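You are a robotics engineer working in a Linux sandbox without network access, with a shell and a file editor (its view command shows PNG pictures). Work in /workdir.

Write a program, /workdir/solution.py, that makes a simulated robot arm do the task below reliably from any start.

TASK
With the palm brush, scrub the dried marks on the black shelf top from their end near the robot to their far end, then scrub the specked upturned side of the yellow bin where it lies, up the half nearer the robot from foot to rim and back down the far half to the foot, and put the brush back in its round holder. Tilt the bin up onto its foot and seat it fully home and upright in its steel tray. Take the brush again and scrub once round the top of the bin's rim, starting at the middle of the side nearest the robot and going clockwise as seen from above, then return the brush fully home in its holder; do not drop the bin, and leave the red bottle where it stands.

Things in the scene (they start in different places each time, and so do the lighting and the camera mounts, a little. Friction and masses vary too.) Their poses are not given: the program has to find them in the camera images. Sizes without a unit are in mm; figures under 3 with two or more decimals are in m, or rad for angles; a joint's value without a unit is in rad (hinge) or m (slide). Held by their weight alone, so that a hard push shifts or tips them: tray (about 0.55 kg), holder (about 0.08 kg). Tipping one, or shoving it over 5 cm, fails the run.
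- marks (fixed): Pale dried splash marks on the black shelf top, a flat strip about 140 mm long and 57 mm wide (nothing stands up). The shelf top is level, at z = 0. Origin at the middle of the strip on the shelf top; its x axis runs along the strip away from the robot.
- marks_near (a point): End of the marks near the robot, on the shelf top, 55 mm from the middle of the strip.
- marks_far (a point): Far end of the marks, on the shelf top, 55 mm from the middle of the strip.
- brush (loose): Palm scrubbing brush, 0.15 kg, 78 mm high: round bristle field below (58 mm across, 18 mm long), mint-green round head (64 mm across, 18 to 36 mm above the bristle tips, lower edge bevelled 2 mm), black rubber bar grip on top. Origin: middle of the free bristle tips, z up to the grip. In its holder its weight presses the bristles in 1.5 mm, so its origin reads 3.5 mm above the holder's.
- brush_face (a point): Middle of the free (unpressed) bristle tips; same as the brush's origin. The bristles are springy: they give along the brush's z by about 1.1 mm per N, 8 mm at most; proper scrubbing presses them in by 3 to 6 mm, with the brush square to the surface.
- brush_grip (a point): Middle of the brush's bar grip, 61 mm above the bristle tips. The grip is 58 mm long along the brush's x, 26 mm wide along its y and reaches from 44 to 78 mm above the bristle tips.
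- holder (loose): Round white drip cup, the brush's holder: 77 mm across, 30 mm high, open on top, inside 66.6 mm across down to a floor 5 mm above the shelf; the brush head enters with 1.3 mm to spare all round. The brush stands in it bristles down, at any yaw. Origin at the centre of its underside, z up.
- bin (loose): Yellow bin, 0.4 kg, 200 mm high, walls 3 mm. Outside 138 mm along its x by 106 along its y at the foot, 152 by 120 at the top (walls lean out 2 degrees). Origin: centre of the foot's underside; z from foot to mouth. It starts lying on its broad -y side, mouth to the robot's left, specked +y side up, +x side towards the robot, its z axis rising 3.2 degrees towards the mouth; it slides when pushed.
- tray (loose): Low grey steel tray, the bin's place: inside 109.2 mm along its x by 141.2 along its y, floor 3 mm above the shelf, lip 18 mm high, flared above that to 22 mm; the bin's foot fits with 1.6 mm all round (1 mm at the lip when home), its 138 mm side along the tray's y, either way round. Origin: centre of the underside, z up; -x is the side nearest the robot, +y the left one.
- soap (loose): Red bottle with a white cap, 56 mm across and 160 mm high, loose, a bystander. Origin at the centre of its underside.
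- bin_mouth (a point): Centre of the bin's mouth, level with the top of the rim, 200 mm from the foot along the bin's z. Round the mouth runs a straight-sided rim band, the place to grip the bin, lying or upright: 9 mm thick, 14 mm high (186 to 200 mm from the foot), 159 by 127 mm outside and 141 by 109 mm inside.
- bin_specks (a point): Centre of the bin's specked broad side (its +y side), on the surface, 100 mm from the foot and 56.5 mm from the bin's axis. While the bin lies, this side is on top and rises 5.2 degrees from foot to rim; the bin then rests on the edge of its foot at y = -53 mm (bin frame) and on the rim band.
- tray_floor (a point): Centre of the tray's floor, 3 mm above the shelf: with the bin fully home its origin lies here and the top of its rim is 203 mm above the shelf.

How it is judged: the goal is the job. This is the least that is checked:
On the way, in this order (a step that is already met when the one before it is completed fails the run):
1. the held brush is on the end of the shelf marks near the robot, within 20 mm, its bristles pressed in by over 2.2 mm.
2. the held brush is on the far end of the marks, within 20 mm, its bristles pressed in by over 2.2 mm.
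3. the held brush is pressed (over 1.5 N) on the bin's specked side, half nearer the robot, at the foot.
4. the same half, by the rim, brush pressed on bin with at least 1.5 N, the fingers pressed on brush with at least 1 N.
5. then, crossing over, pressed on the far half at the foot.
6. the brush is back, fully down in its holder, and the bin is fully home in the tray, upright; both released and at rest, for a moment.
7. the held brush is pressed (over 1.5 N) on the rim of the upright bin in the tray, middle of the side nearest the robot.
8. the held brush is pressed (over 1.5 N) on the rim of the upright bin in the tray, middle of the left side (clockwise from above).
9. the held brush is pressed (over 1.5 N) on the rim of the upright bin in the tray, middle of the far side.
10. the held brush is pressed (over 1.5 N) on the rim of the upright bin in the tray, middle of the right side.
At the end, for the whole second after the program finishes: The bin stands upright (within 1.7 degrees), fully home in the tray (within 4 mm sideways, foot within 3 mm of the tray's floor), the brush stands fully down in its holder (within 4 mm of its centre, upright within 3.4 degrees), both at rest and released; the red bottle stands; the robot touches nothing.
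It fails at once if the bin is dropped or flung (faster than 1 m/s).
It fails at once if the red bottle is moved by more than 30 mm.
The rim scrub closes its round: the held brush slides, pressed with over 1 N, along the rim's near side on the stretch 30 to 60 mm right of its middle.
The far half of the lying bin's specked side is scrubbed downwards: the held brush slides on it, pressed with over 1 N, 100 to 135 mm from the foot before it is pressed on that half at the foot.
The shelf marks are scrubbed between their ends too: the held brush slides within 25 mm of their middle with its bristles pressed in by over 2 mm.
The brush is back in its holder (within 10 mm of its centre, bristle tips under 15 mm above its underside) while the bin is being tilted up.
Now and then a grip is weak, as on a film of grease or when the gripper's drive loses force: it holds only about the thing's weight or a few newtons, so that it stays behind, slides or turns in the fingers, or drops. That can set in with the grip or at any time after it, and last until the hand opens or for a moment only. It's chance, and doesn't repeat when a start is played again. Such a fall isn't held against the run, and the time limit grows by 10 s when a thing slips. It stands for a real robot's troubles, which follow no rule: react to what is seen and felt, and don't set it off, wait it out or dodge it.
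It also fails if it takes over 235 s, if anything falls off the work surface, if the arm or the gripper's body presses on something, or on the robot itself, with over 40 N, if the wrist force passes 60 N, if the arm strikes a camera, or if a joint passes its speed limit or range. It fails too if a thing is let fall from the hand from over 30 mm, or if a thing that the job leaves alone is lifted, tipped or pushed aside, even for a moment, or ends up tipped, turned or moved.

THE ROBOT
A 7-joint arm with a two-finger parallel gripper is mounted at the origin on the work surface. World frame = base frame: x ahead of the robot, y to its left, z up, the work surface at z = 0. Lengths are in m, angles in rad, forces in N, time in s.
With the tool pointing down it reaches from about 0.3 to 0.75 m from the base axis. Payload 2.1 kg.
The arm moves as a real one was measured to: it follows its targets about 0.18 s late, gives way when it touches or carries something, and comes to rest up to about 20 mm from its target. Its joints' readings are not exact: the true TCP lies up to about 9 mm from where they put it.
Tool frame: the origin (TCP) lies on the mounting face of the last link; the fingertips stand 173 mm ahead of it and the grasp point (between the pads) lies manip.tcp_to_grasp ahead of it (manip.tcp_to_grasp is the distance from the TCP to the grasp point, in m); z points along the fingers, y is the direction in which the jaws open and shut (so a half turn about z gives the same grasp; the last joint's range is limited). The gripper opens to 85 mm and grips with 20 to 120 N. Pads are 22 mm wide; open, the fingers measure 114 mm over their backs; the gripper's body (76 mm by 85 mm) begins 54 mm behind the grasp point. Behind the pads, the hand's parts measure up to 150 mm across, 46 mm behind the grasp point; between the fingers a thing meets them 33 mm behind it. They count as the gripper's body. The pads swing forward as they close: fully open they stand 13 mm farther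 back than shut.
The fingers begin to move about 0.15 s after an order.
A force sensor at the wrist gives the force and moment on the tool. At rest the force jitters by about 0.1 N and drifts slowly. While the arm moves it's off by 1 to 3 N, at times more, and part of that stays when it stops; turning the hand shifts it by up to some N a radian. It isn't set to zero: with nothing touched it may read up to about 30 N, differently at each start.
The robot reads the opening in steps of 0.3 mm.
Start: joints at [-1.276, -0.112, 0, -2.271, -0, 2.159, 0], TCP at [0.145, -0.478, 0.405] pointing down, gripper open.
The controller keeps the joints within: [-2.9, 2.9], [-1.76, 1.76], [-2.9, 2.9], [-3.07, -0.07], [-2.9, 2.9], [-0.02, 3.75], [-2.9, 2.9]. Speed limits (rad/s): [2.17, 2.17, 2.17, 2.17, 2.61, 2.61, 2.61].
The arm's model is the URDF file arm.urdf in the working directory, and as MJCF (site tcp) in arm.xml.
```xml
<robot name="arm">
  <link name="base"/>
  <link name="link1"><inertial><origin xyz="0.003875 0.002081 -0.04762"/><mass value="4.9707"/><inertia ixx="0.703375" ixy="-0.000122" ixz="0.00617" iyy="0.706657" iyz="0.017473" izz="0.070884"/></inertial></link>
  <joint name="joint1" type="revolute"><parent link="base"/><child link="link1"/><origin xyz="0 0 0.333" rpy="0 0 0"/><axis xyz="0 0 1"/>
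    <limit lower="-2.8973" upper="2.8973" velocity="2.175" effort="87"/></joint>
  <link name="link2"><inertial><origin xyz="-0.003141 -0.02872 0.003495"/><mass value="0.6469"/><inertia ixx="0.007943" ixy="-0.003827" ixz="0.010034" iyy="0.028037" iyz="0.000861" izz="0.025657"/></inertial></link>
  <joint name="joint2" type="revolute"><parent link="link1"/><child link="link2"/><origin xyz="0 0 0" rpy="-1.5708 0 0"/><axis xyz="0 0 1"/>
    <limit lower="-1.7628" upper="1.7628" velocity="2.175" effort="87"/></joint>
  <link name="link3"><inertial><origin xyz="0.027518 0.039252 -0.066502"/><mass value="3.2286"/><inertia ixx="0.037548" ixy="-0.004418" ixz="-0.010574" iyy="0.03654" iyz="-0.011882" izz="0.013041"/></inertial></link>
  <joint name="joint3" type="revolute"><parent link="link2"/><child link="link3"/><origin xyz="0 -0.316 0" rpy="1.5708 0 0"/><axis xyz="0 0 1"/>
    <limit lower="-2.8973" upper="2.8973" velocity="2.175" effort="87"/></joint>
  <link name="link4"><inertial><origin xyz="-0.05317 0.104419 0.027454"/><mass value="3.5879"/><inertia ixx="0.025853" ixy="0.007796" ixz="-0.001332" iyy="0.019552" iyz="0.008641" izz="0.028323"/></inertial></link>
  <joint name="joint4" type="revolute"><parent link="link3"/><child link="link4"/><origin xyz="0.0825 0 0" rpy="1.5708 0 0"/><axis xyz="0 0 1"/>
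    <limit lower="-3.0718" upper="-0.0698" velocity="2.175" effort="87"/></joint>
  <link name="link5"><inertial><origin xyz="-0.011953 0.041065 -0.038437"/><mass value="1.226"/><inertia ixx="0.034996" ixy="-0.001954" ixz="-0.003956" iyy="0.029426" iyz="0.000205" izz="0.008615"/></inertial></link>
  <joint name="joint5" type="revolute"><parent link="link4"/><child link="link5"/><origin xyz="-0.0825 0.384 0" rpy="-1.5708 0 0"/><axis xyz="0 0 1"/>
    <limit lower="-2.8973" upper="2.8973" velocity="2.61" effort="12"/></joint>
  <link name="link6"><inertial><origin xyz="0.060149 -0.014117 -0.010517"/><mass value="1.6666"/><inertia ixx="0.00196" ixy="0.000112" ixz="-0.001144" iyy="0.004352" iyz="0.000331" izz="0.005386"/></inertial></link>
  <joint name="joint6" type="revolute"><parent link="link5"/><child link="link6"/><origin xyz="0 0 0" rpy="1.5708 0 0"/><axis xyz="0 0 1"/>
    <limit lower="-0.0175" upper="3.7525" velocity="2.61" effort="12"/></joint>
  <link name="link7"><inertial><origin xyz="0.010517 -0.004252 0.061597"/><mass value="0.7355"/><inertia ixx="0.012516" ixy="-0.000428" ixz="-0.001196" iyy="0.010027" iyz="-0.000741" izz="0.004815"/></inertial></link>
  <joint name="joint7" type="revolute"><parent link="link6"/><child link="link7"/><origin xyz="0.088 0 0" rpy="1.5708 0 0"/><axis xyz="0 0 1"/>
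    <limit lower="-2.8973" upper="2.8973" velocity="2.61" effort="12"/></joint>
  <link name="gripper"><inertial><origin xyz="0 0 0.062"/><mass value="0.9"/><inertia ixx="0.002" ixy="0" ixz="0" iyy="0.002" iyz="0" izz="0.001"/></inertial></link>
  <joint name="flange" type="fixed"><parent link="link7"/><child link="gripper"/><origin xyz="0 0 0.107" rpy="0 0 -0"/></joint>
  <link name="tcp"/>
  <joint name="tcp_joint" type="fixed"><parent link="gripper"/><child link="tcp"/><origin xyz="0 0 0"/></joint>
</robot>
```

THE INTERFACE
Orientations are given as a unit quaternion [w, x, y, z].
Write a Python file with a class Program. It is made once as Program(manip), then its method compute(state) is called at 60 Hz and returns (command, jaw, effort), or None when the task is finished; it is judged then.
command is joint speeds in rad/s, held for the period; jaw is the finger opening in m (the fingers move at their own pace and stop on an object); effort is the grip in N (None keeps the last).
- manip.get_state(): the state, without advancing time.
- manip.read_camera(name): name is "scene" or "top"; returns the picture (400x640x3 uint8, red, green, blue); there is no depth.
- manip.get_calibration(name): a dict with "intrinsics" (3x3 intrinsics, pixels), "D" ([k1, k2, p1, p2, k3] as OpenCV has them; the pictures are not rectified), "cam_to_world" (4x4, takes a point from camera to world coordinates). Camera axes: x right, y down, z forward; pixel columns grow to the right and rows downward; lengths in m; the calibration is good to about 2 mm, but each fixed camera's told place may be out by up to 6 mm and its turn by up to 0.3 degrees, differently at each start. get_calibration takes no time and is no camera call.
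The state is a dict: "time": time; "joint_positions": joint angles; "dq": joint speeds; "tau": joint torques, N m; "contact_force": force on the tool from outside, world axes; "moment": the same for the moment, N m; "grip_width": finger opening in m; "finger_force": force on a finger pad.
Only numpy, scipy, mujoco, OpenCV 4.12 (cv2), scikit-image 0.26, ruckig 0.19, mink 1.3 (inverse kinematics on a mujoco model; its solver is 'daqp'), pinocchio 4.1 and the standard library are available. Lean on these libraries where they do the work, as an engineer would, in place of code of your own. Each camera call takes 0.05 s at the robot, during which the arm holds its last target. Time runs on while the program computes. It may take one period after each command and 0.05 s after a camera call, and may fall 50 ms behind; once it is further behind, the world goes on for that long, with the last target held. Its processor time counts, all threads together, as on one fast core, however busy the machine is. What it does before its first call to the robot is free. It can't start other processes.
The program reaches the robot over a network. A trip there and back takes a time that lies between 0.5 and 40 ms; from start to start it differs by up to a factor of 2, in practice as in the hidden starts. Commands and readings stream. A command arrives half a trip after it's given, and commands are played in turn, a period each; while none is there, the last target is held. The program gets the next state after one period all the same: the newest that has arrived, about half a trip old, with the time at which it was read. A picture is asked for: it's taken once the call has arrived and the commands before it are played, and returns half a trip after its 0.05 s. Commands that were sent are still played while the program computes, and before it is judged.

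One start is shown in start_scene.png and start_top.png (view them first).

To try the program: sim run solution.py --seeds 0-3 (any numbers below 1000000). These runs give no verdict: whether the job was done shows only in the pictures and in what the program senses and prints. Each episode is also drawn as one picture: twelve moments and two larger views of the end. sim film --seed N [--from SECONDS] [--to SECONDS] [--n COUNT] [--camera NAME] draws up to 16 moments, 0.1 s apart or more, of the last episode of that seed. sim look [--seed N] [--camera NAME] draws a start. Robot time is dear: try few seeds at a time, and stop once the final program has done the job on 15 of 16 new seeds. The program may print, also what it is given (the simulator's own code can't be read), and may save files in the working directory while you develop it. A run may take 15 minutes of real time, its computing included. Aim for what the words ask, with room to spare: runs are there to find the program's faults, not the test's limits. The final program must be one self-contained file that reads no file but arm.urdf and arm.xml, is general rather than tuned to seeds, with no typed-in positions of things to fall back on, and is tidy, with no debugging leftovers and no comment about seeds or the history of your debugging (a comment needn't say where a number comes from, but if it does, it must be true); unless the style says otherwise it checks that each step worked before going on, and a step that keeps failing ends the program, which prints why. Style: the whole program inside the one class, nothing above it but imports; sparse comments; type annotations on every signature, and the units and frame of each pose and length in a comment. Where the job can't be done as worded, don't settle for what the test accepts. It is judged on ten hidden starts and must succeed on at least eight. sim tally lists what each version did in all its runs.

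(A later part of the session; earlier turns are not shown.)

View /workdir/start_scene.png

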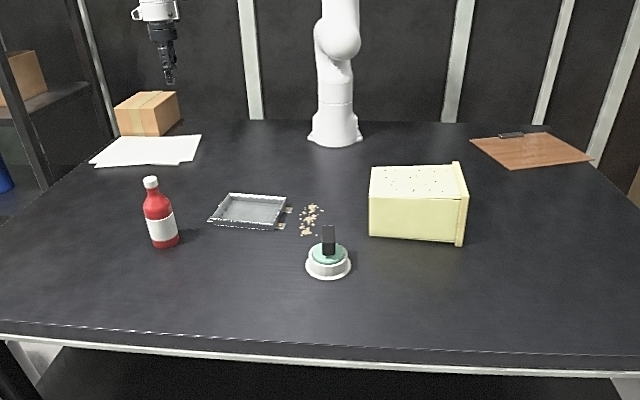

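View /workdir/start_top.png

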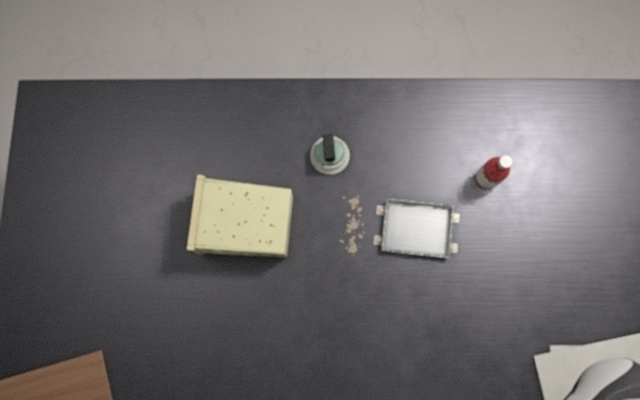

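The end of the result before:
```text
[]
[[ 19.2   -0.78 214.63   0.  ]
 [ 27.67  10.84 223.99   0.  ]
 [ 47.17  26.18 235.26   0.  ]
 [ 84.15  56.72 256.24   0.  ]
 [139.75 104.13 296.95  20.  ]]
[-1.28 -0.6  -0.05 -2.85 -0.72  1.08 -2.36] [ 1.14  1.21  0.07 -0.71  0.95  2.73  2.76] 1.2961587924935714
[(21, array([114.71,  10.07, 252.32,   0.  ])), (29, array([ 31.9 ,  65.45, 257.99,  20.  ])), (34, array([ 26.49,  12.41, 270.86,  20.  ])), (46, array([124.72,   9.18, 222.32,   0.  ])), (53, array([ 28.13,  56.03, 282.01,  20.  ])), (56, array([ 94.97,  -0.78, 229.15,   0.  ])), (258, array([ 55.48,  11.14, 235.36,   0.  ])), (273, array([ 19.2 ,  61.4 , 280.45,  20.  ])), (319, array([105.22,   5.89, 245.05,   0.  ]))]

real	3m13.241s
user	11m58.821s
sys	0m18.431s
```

```bash
cd /workdir && python3 dev/clean.py && awk 'length>120' solution.py; (sim run solution.py --seeds 108 > /tmp/a1 & sim run solution.py --seeds 110 > /tmp/a2 & sim run solution.py --seeds 56 > /tmp/a3; wait); cat /tmp/a1 /tmp/a2 /tmp/a3; sim tally | tail -4; python3 dev/sheet.py 108 110 56
```

View /tmp/sheet.png

```text
seed 108: ran (131.07 s, 1.46 s of it while the program computed)
  peaks (forces smoothed over 0.04 s; joint_speed as a share of its limit): {'wrist_N': 7.63, 'joint_speed': 0.58}
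  printed:
    Done: the bin is home in its tray and the brush is in its holder.
seed 108 drawn, picture: /workdir/pics/film_231_108.png
1 run
seed 110: ran (131.89 s, 1.48 s of it while the program computed)
  peaks (forces smoothed over 0.04 s; joint_speed as a share of its limit): {'wrist_N': 8.78, 'joint_speed': 0.58}
  printed:
    Done: the bin is home in its tray and the brush is in its holder.
seed 110 drawn, picture: /workdir/pics/film_230_110.png
1 run
seed 56: ran (131.99 s, 1.42 s of it while the program computed)
  peaks (forces smoothed over 0.04 s; joint_speed as a share of its limit): {'wrist_N': 8.6, 'joint_speed': 0.58}
  printed:
    Done: the bin is home in its tray and the brush is in its holder.
seed 56 drawn, picture: /workdir/pics/film_232_56.png
1 run
version 19, dev/inj_14.py: 1 runs, on seeds 14; peak wrist force 8 N, highest fall 112 mm, largest shift of a thing to be left alone 0 mm
version 20, solution.py: 12 runs, on seeds 100-111; peak wrist force 10 N, highest fall 0 mm, largest shift of a thing to be left alone 0 mm
version 21, dev/inj_110.py: 1 runs, on seeds 110; peak wrist force 2 N, highest fall 0 mm, largest shift of a thing to be left alone 0 mm
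version 22, solution.py as it stands: 3 runs, on seeds 56,108,110; peak wrist force 9 N, highest fall 0 mm, largest shift of a thing to be left alone 0 mm
```

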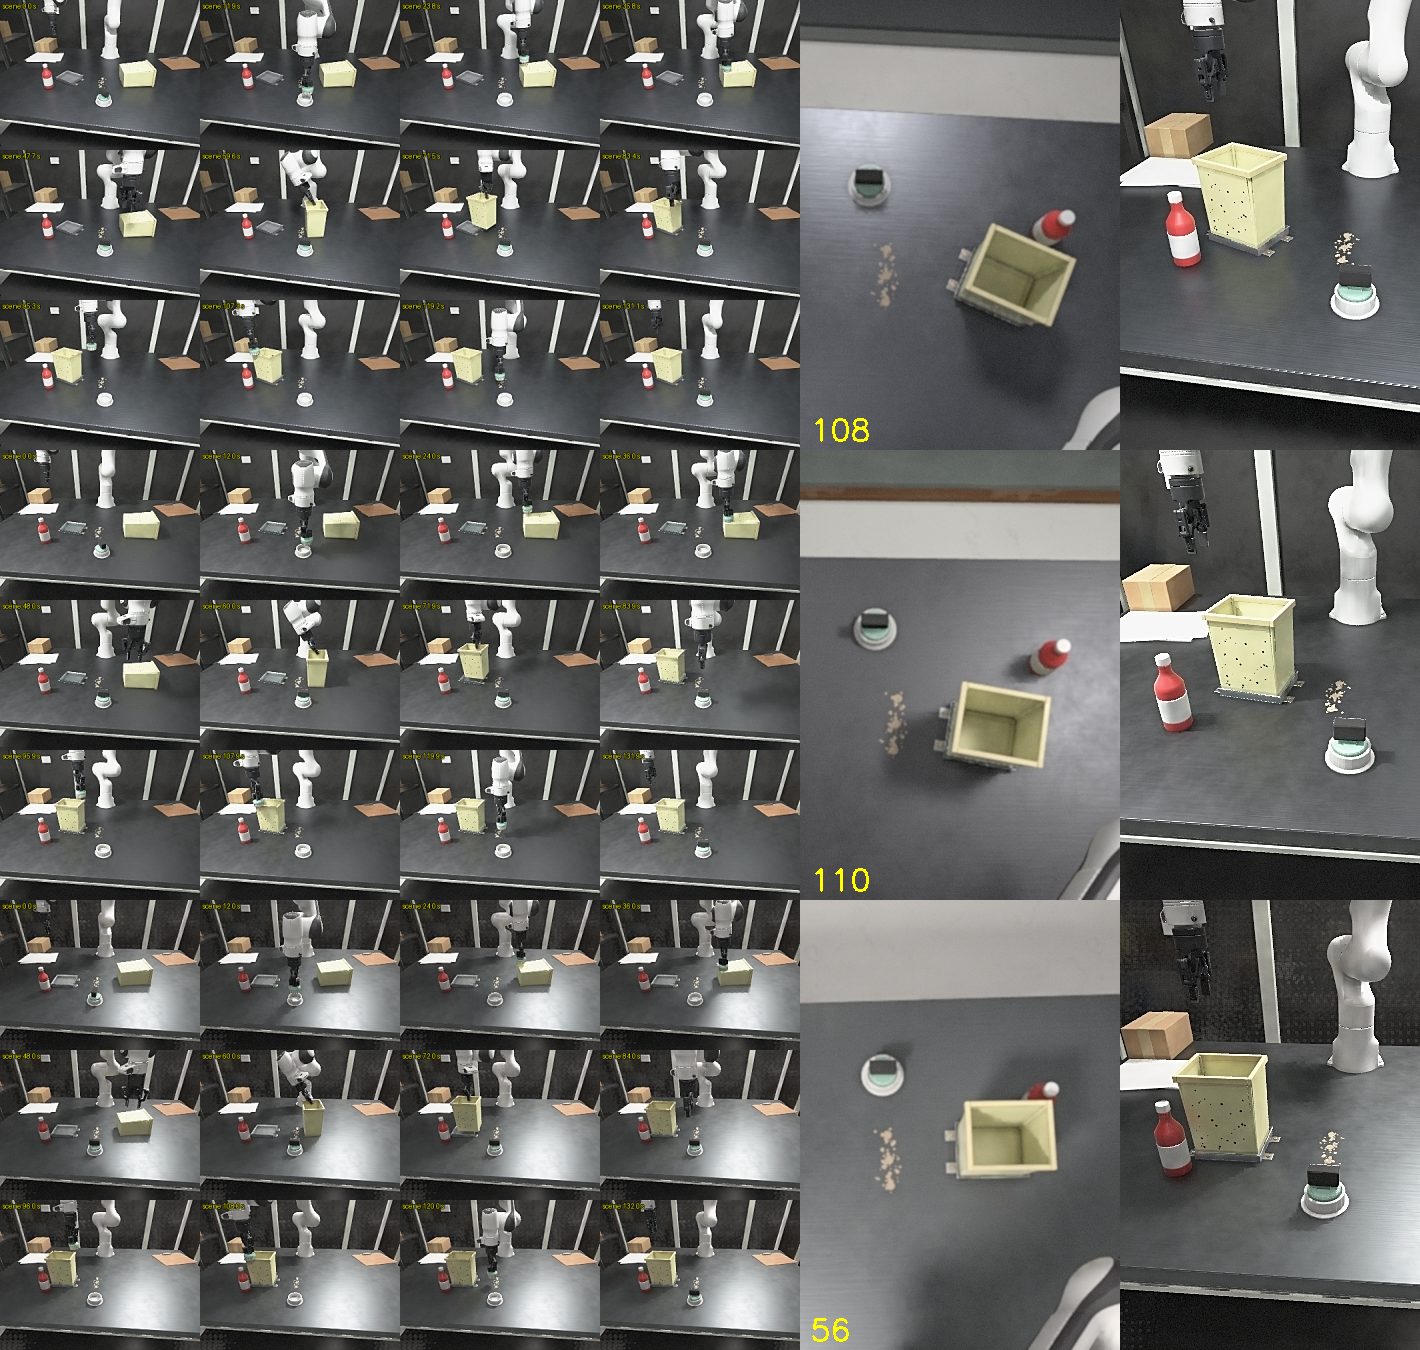

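```bash
cd /workdir && sim run solution.py --seeds 1000-1003; python3 dev/sheet.py 1000 1001 1002 1003
```

View /tmp/sheet.png

```text
seed 1000: ran (133.47 s, 1.4 s of it while the program computed)
  peaks (forces smoothed over 0.04 s; joint_speed as a share of its limit): {'wrist_N': 9.47, 'joint_speed': 0.58}
  printed:
    68.2 s, weak grip on the bin: gripping again
    Done: the bin is home in its tray and the brush is in its holder.
seed 1001: ran (131.87 s, 1.66 s of it while the program computed)
  peaks (forces smoothed over 0.04 s; joint_speed as a share of its limit): {'wrist_N': 7.59, 'joint_speed': 0.58}
  printed:
    Done: the bin is home in its tray and the brush is in its holder.
seed 1002: ran (129.54 s, 1.61 s of it while the program computed)
  peaks (forces smoothed over 0.04 s; joint_speed as a share of its limit): {'wrist_N': 9.18, 'joint_speed': 0.58}
  printed:
    Done: the bin is home in its tray and the brush is in its holder.
seed 1003: ran (131.8 s, 1.75 s of it while the program computed)
  peaks (forces smoothed over 0.04 s; joint_speed as a share of its limit): {'wrist_N': 8.3, 'joint_speed': 0.58}
  printed:
    87.7 s, weak grip on the brush: gripping again
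    Done: the bin is home in its tray and the brush is in its holder.
seed 1000 drawn, picture: /workdir/pics/film_236_1000.png
seed 1001 drawn, picture: /workdir/pics/film_236_1001.png
seed 1002 drawn, picture: /workdir/pics/film_236_1002.png
seed 1003 drawn, picture: /workdir/pics/film_236_1003.png
4 run
```

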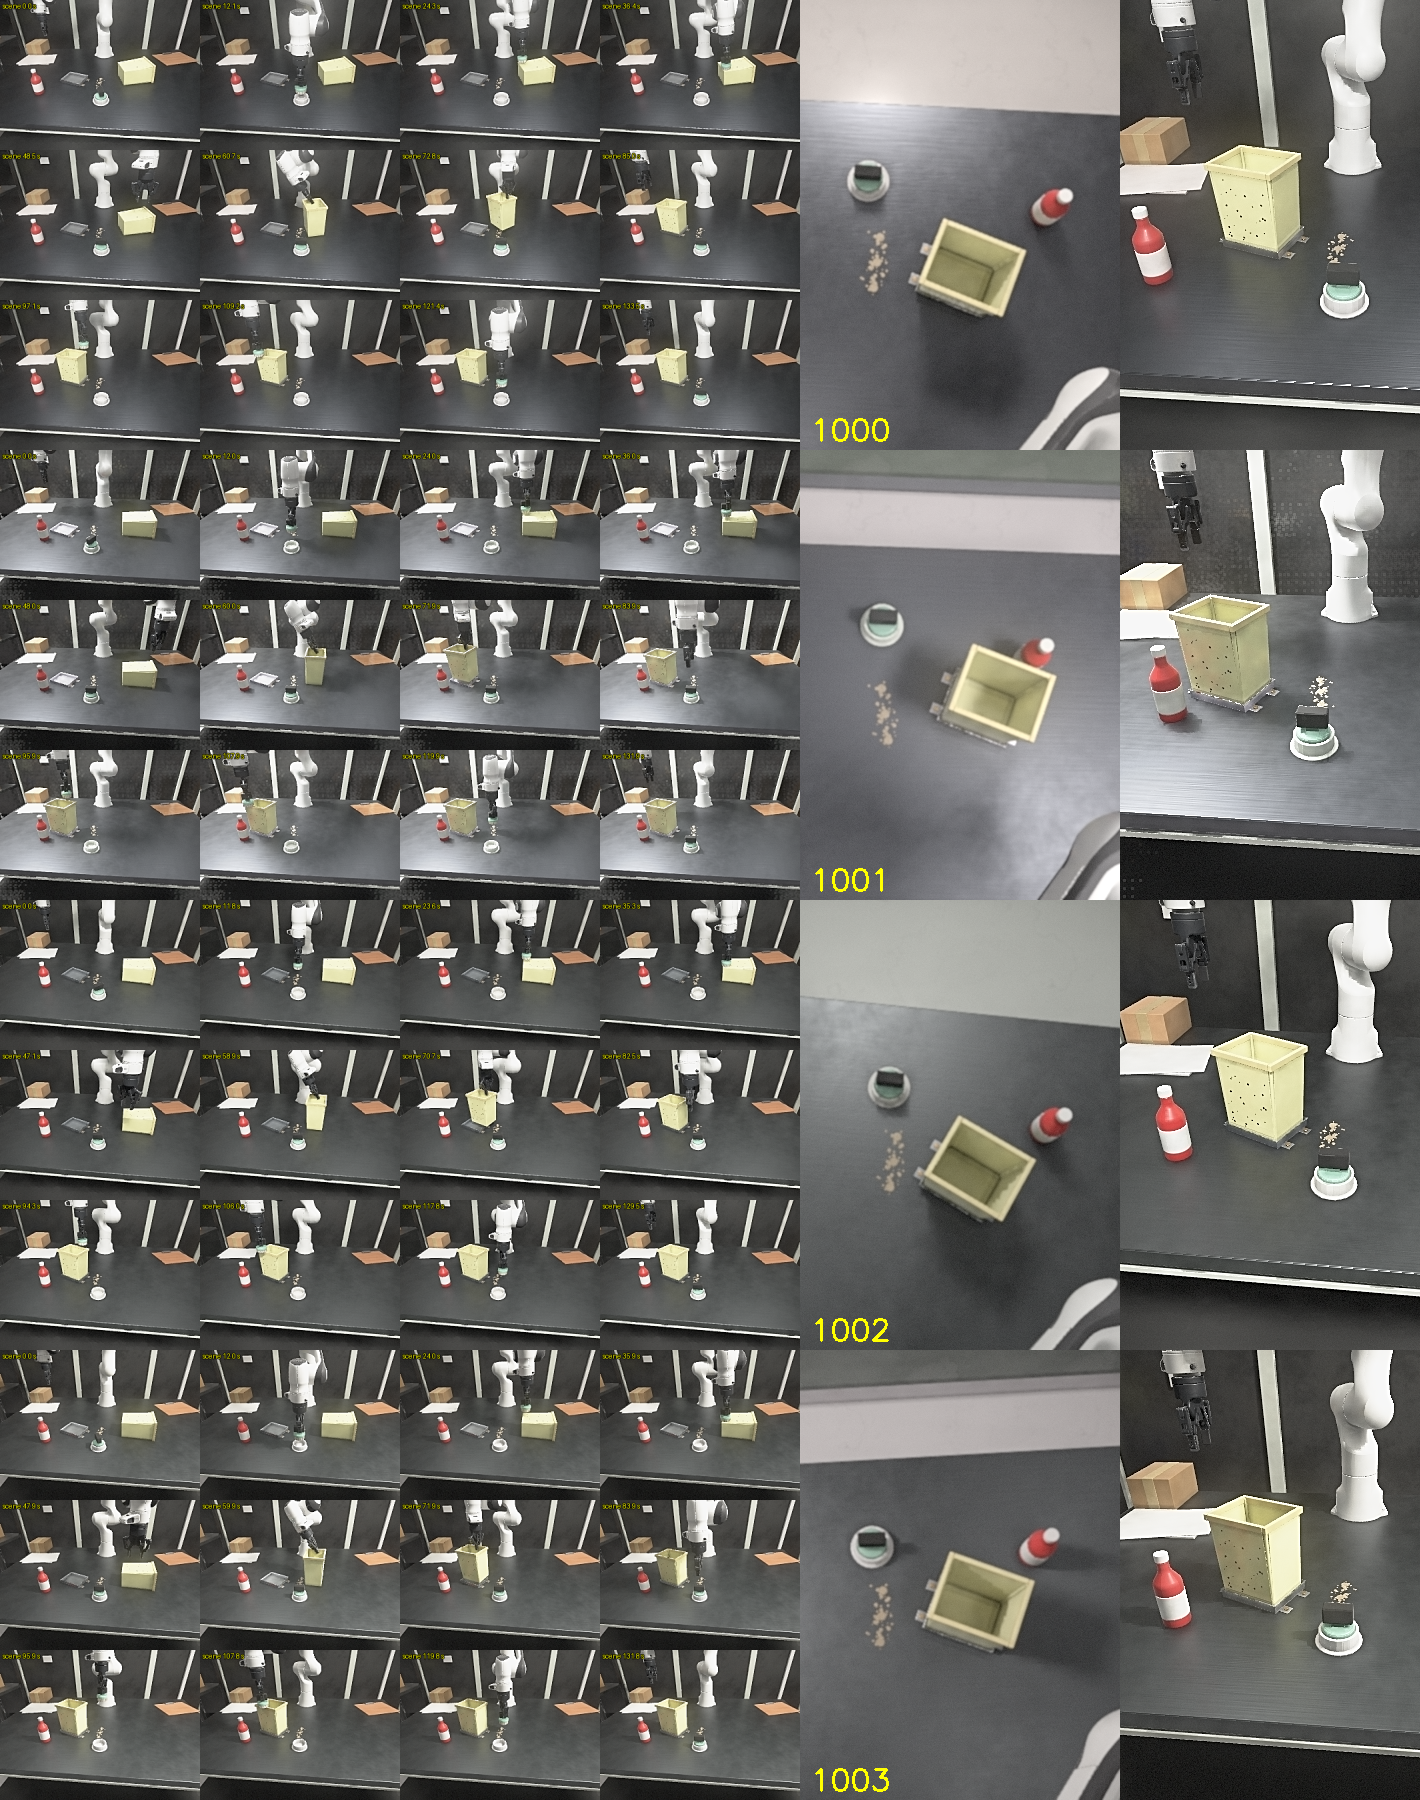

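```bash
cd /workdir && sim run solution.py --seeds 1004-1007; python3 dev/sheet.py 1004 1005 1006 1007
```

View /tmp/sheet.png

```text
seed 1004: ran (131.41 s, 1.83 s of it while the program computed)
  peaks (forces smoothed over 0.04 s; joint_speed as a share of its limit): {'wrist_N': 9.94, 'joint_speed': 0.58}
  printed:
    Done: the bin is home in its tray and the brush is in its holder.
seed 1005: ran (136.56 s, 1.48 s of it while the program computed)
  peaks (forces smoothed over 0.04 s; joint_speed as a share of its limit): {'wrist_N': 9.74, 'joint_speed': 0.59}
  printed:
    54.2 s, weak grip on the bin: gripping again
    69.9 s, weak grip on the bin: gripping again
    Done: the bin is home in its tray and the brush is in its holder.
seed 1006: ran (132.02 s, 1.62 s of it while the program computed)
  peaks (forces smoothed over 0.04 s; joint_speed as a share of its limit): {'wrist_N': 7.88, 'joint_speed': 0.59}
  printed:
    Done: the bin is home in its tray and the brush is in its holder.
seed 1007: ran (132.64 s, 1.5 s of it while the program computed)
  peaks (forces smoothed over 0.04 s; joint_speed as a share of its limit): {'wrist_N': 8.21, 'joint_speed': 0.58}
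  printed:
    7.3 s, weak grip on the brush: gripping again
    Done: the bin is home in its tray and the brush is in its holder.
seed 1004 drawn, picture: /workdir/pics/film_240_1004.png
seed 1005 drawn, picture: /workdir/pics/film_240_1005.png
seed 1006 drawn, picture: /workdir/pics/film_240_1006.png
seed 1007 drawn, picture: /workdir/pics/film_240_1007.png
4 run
```

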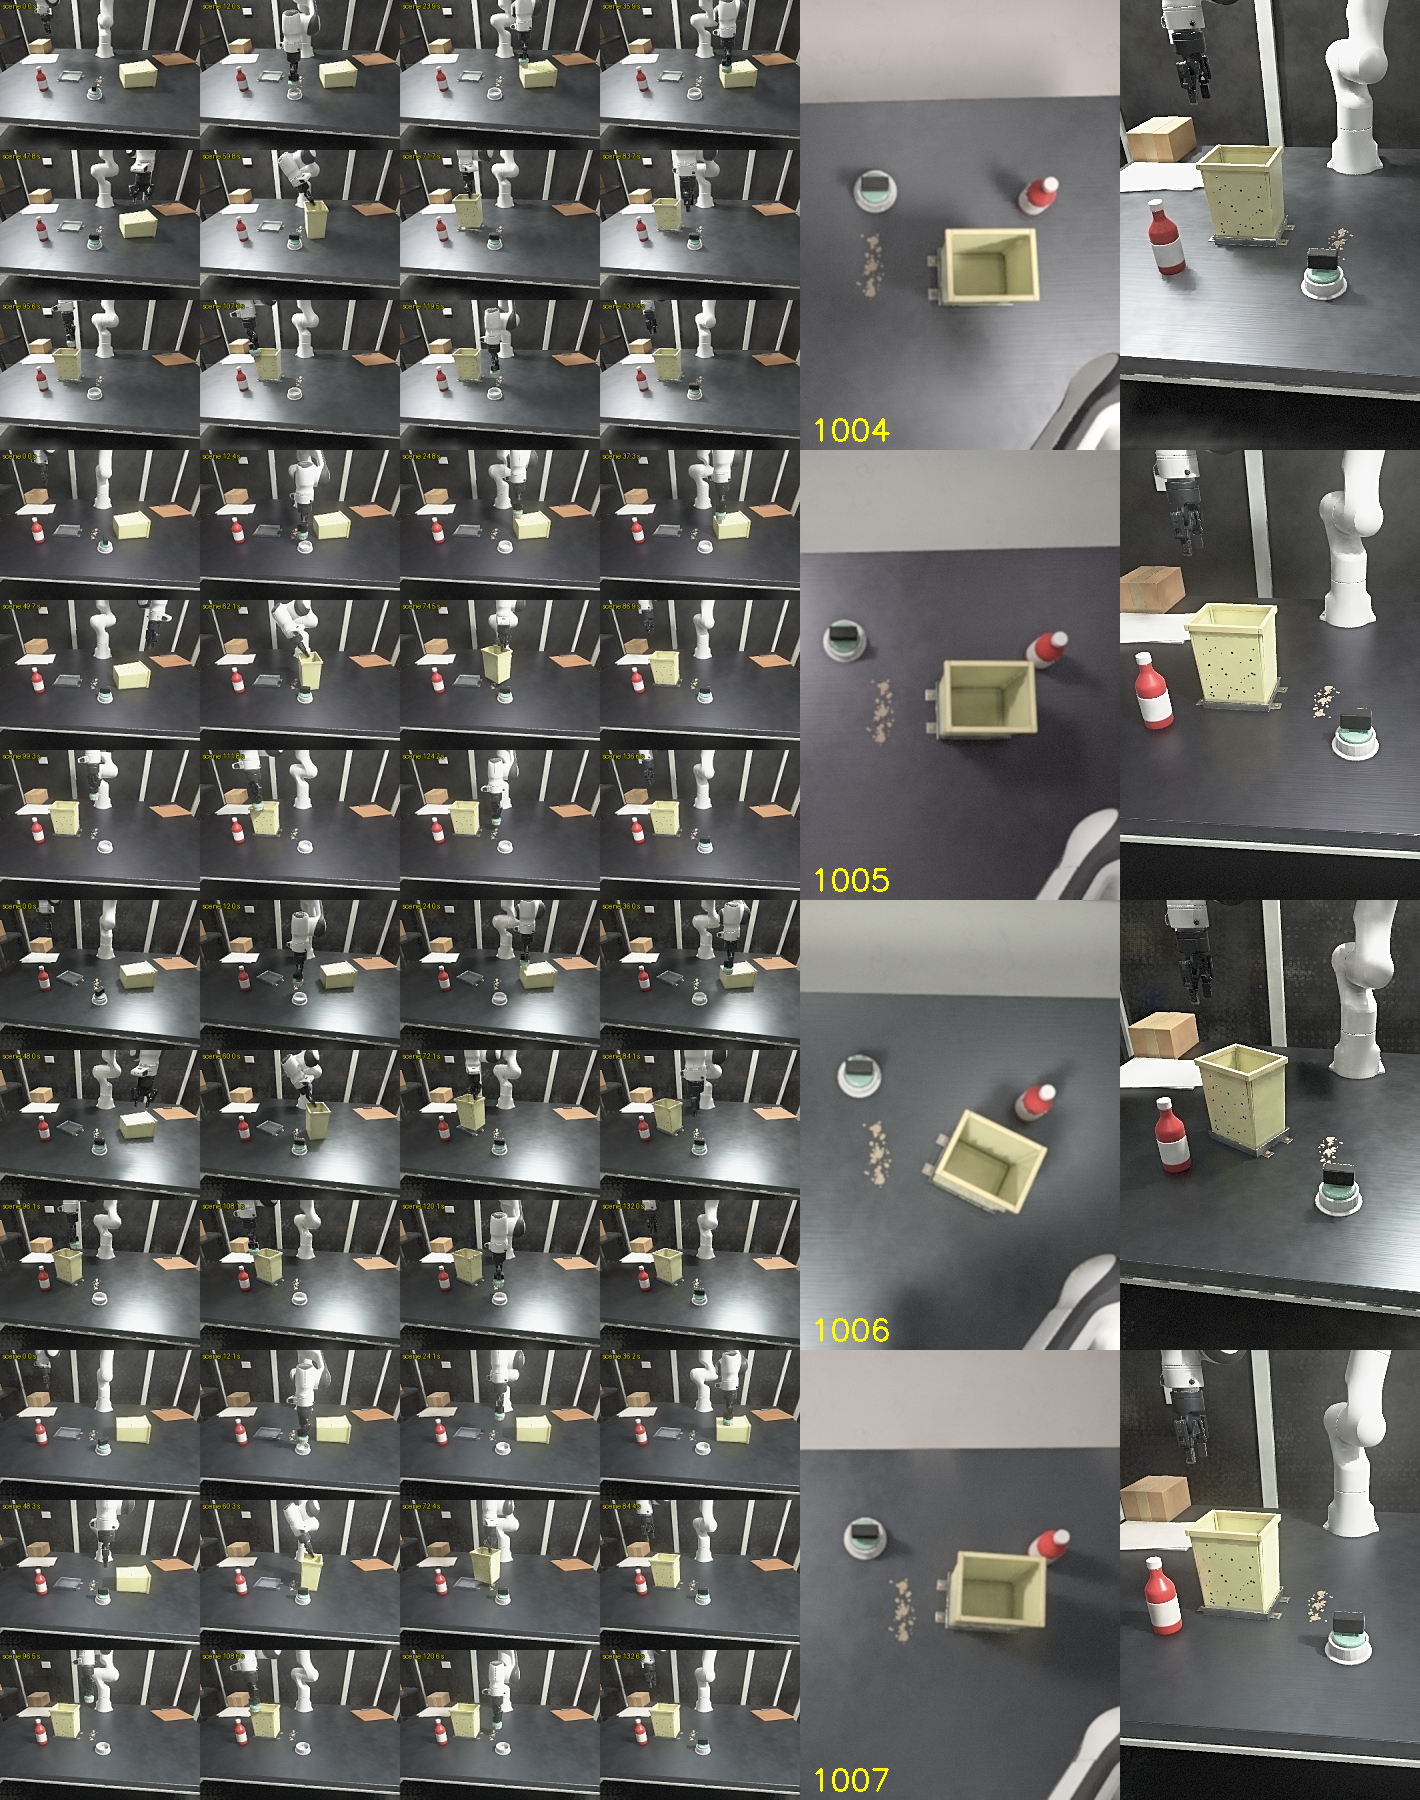

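```bash
cd /workdir && sim run solution.py --seeds 1008-1011; python3 dev/sheet.py 1008 1009 1010 1011
```

View /tmp/sheet.png

```text
seed 1008: ran (130.85 s, 1.57 s of it while the program computed)
  peaks (forces smoothed over 0.04 s; joint_speed as a share of its limit): {'wrist_N': 9.29, 'joint_speed': 0.58}
  printed:
    Done: the bin is home in its tray and the brush is in its holder.
seed 1009: ran (153.99 s, 2.57 s of it while the program computed)
  peaks (forces smoothed over 0.04 s; joint_speed as a share of its limit): {'wrist_N': 15.77, 'joint_speed': 0.58}
  printed:
    53.8 s, weak grip on the bin: gripping again
    75.3 s, seat_bin: the grip on the bin went weak
    Done: the bin is home in its tray and the brush is in its holder.
seed 1010: ran (128.92 s, 1.78 s of it while the program computed)
  peaks (forces smoothed over 0.04 s; joint_speed as a share of its limit): {'wrist_N': 9.16, 'joint_speed': 0.58}
  printed:
    Done: the bin is home in its tray and the brush is in its holder.
seed 1011: ran (134.24 s, 1.77 s of it while the program computed)
  peaks (forces smoothed over 0.04 s; joint_speed as a share of its limit): {'wrist_N': 8.99, 'joint_speed': 0.58}
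  printed:
    8.4 s, weak grip on the brush: gripping again
    Done: the bin is home in its tray and the brush is in its holder.
seed 1008 drawn, picture: /workdir/pics/film_244_1008.png
seed 1009 drawn, picture: /workdir/pics/film_244_1009.png
seed 1010 drawn, picture: /workdir/pics/film_244_1010.png
seed 1011 drawn, picture: /workdir/pics/film_244_1011.png
4 run
```

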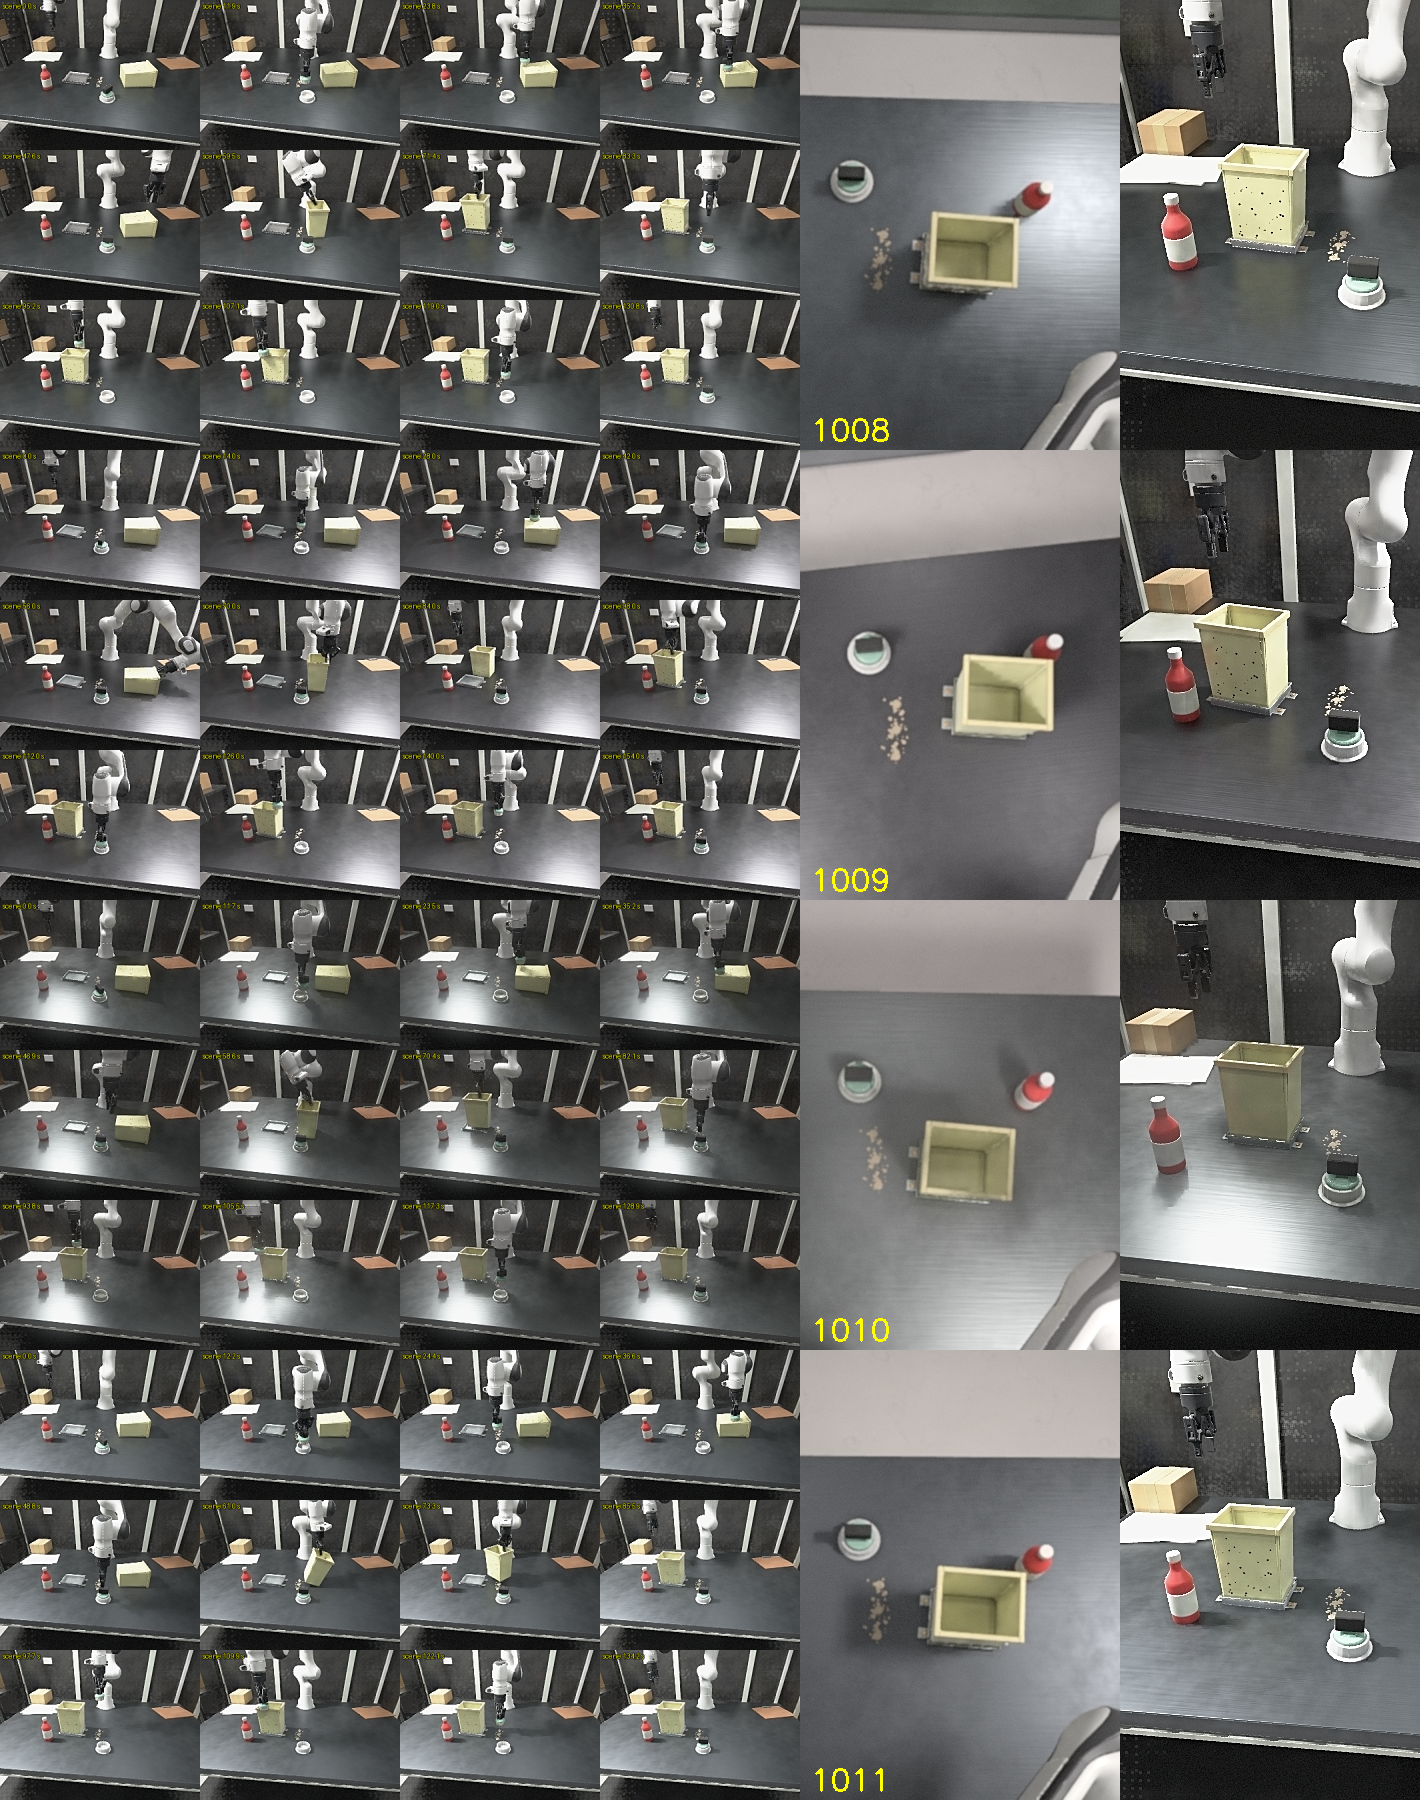

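```bash
cd /workdir && sim film --seed 1009 --from 74 --to 82 --n 16 --camera scene; sim run solution.py --seeds 1012-1015; python3 dev/sheet.py 1012 1013 1014 1015; sim tally | tail -3; cp $(ls -t pics/part_*_1009.png | head -1) /tmp/part.png
```

View /tmp/sheet.png

View /tmp/part.png

```text
picture: /workdir/pics/part_9_1009.png
seed 1012: ran (130.88 s, 1.6 s of it while the program computed)
  peaks (forces smoothed over 0.04 s; joint_speed as a share of its limit): {'wrist_N': 7.57, 'joint_speed': 0.58}
  printed:
    Done: the bin is home in its tray and the brush is in its holder.
seed 1013: ran (148.82 s, 2.01 s of it while the program computed)
  peaks (forces smoothed over 0.04 s; joint_speed as a share of its limit): {'wrist_N': 8.68, 'joint_speed': 0.58}
  printed:
    7.3 s, weak grip on the brush: gripping again
    91.6 s, scrub_rim: the grip on the brush went weak
    103.5 s, weak grip on the brush: gripping again
    Done: the bin is home in its tray and the brush is in its holder.
seed 1014: ran (132.35 s, 1.66 s of it while the program computed)
  peaks (forces smoothed over 0.04 s; joint_speed as a share of its limit): {'wrist_N': 7.86, 'joint_speed': 0.59}
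  printed:
    Done: the bin is home in its tray and the brush is in its holder.
seed 1015: ran (130.21 s, 1.72 s of it while the program computed)
  peaks (forces smoothed over 0.04 s; joint_speed as a share of its limit): {'wrist_N': 7.9, 'joint_speed': 0.58}
  printed:
    Done: the bin is home in its tray and the brush is in its holder.
seed 1012 drawn, picture: /workdir/pics/film_248_1012.png
seed 1013 drawn, picture: /workdir/pics/film_248_1013.png
seed 1014 drawn, picture: /workdir/pics/film_248_1014.png
seed 1015 drawn, picture: /workdir/pics/film_248_1015.png
4 run
version 20, solution.py: 12 runs, on seeds 100-111; peak wrist force 10 N, highest fall 0 mm, largest shift of a thing to be left alone 0 mm
version 21, dev/inj_110.py: 1 runs, on seeds 110; peak wrist force 2 N, highest fall 0 mm, largest shift of a thing to be left alone 0 mm
version 22, solution.py as it stands: 19 runs, on seeds 56,108,110,1000-1015; peak wrist force 16 N, highest fall 0 mm, largest shift of a thing to be left alone 0 mm
```

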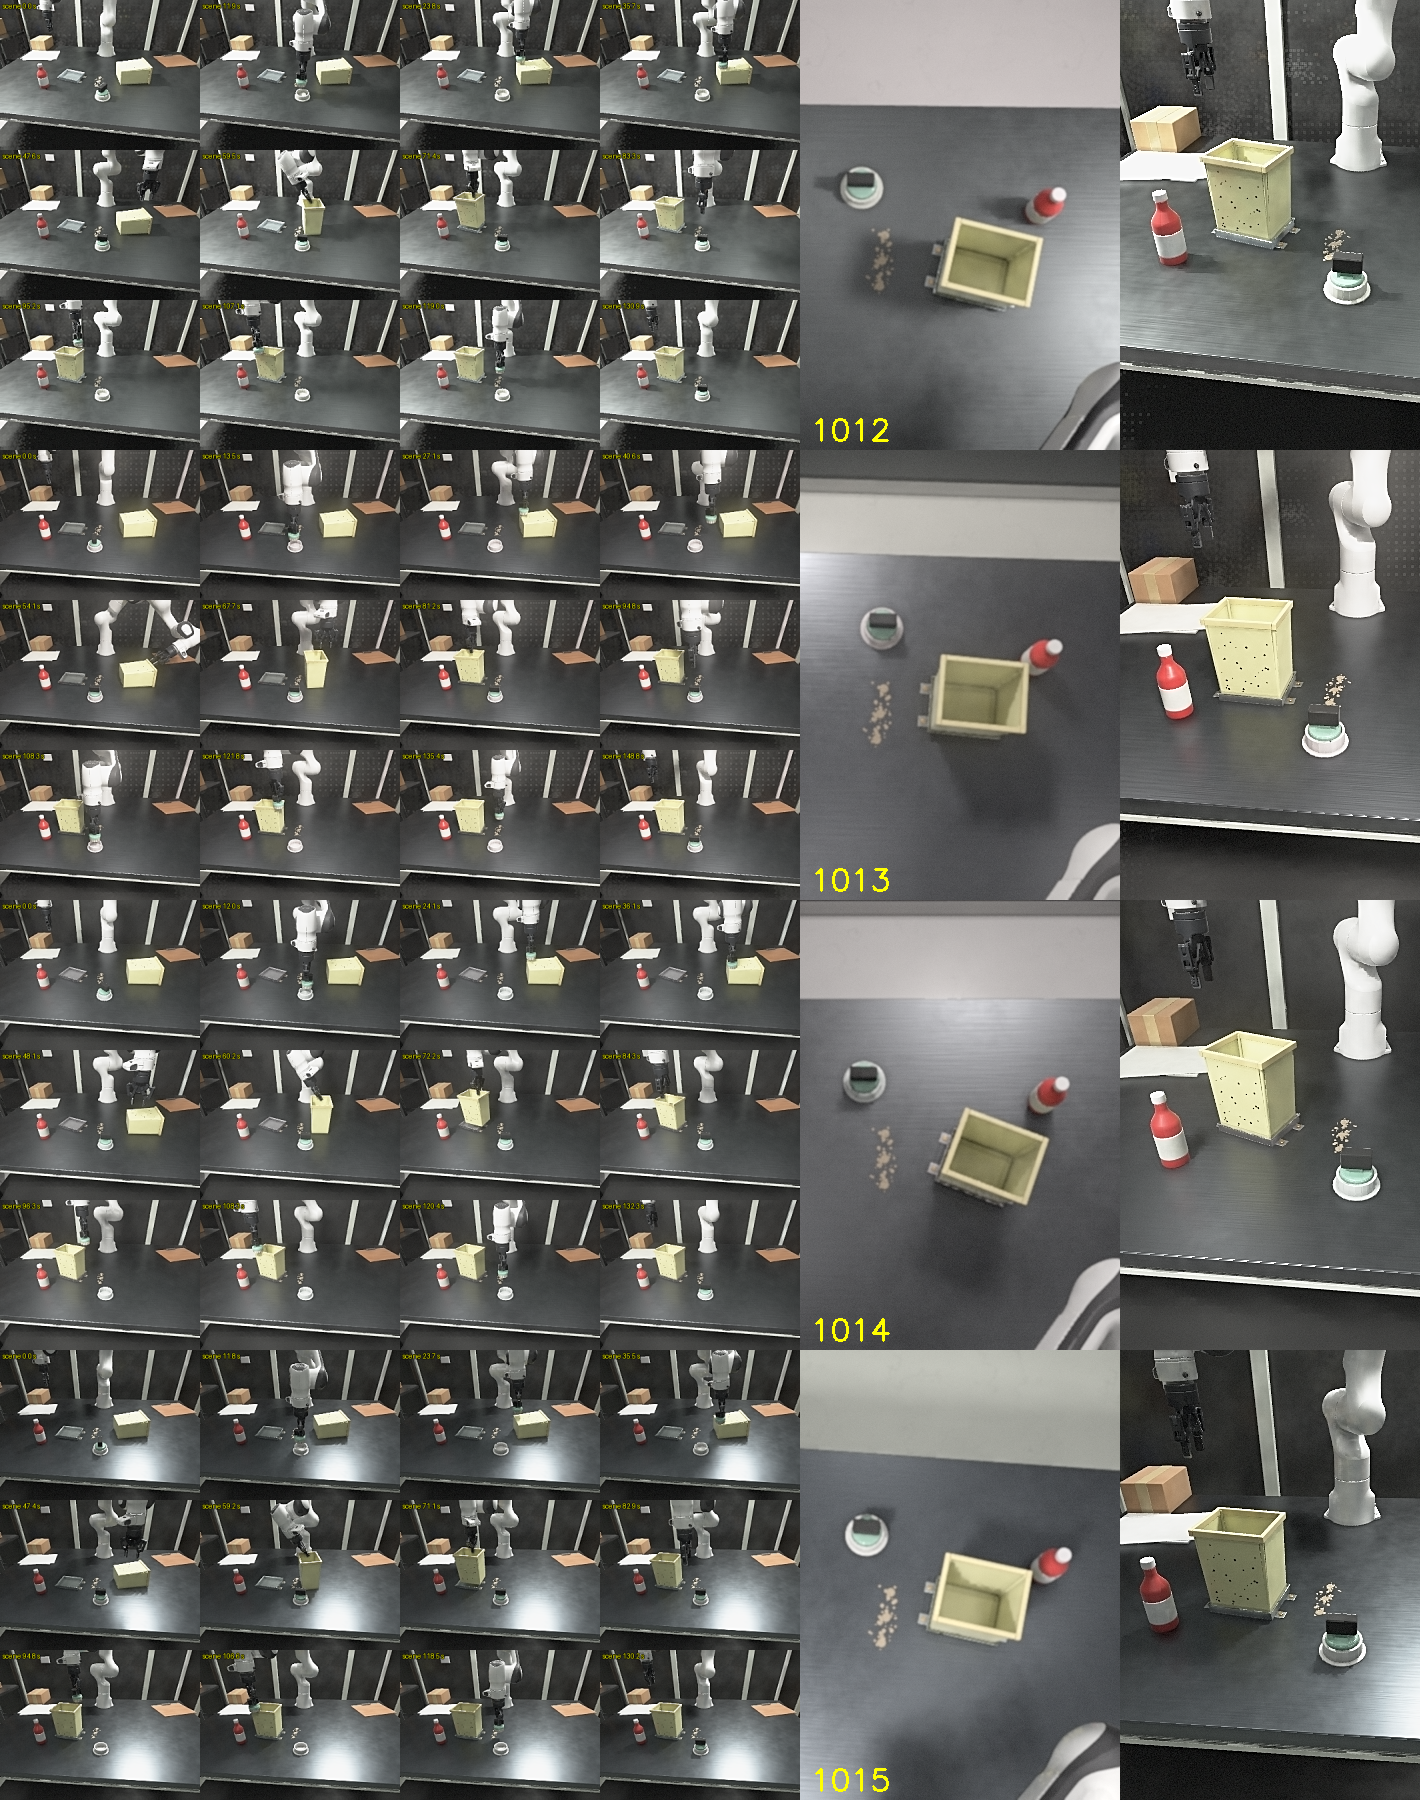

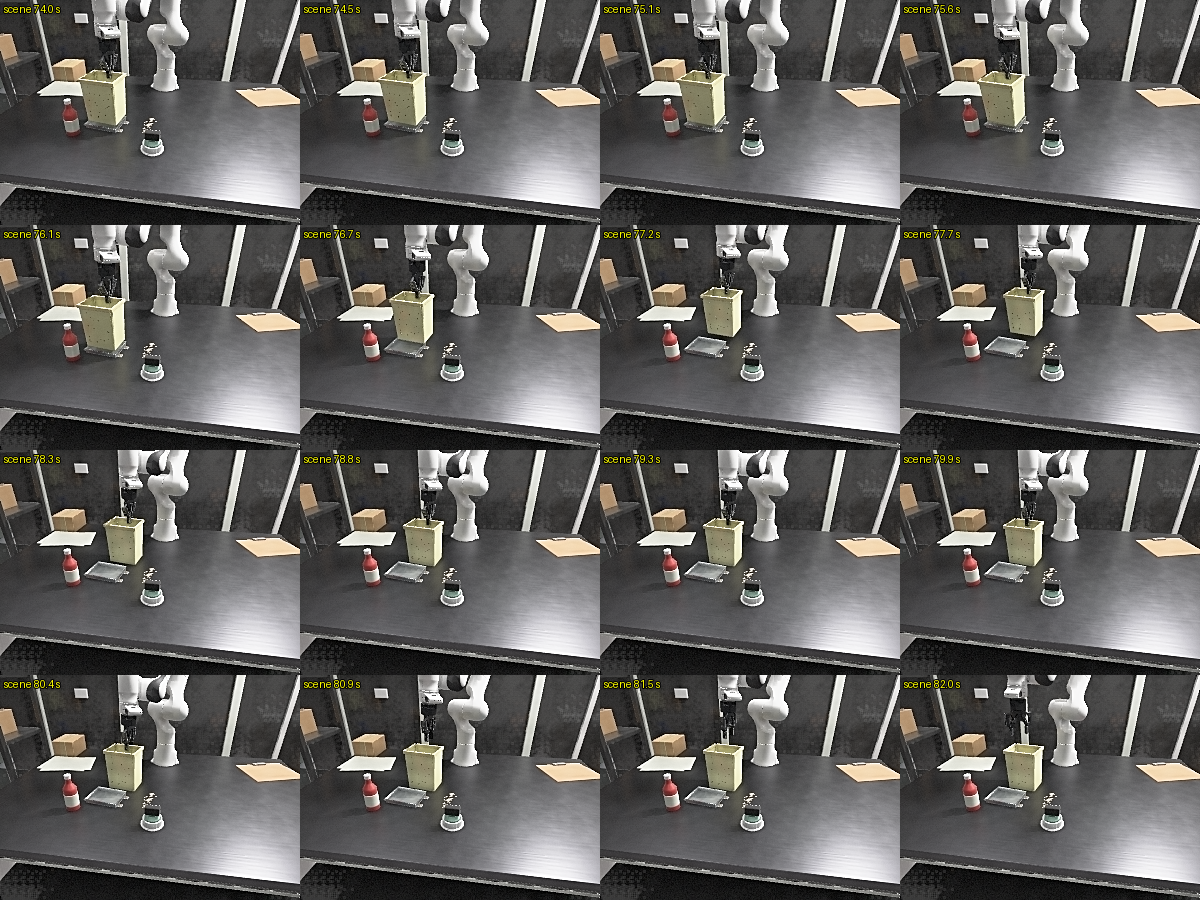

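```bash
cd /workdir && grep -nE "self\.note|pickle|open\(['\"f]|log\b|TODO|debug" solution.py; grep -n "#.*[sS]eed" solution.py; python3 -c "
import ast;t=ast.parse(open('solution.py').read());print({type(n).__name__ for n in t.body})
print([n.name for n in ast.walk(t) if isinstance(n,ast.FunctionDef) and (n.returns is None or any(a.annotation is None for a in n.args.args if a.arg!='self'))])"; wc -l solution.py; sim tally | tail -1
```

```text
{'Import', 'ImportFrom', 'ClassDef'}
[]
1122 solution.py
version 22, solution.py as it stands: 19 runs, on seeds 56,108,110,1000-1015; peak wrist force 16 N, highest fall 0 mm, largest shift of a thing to be left alone 0 mm
```

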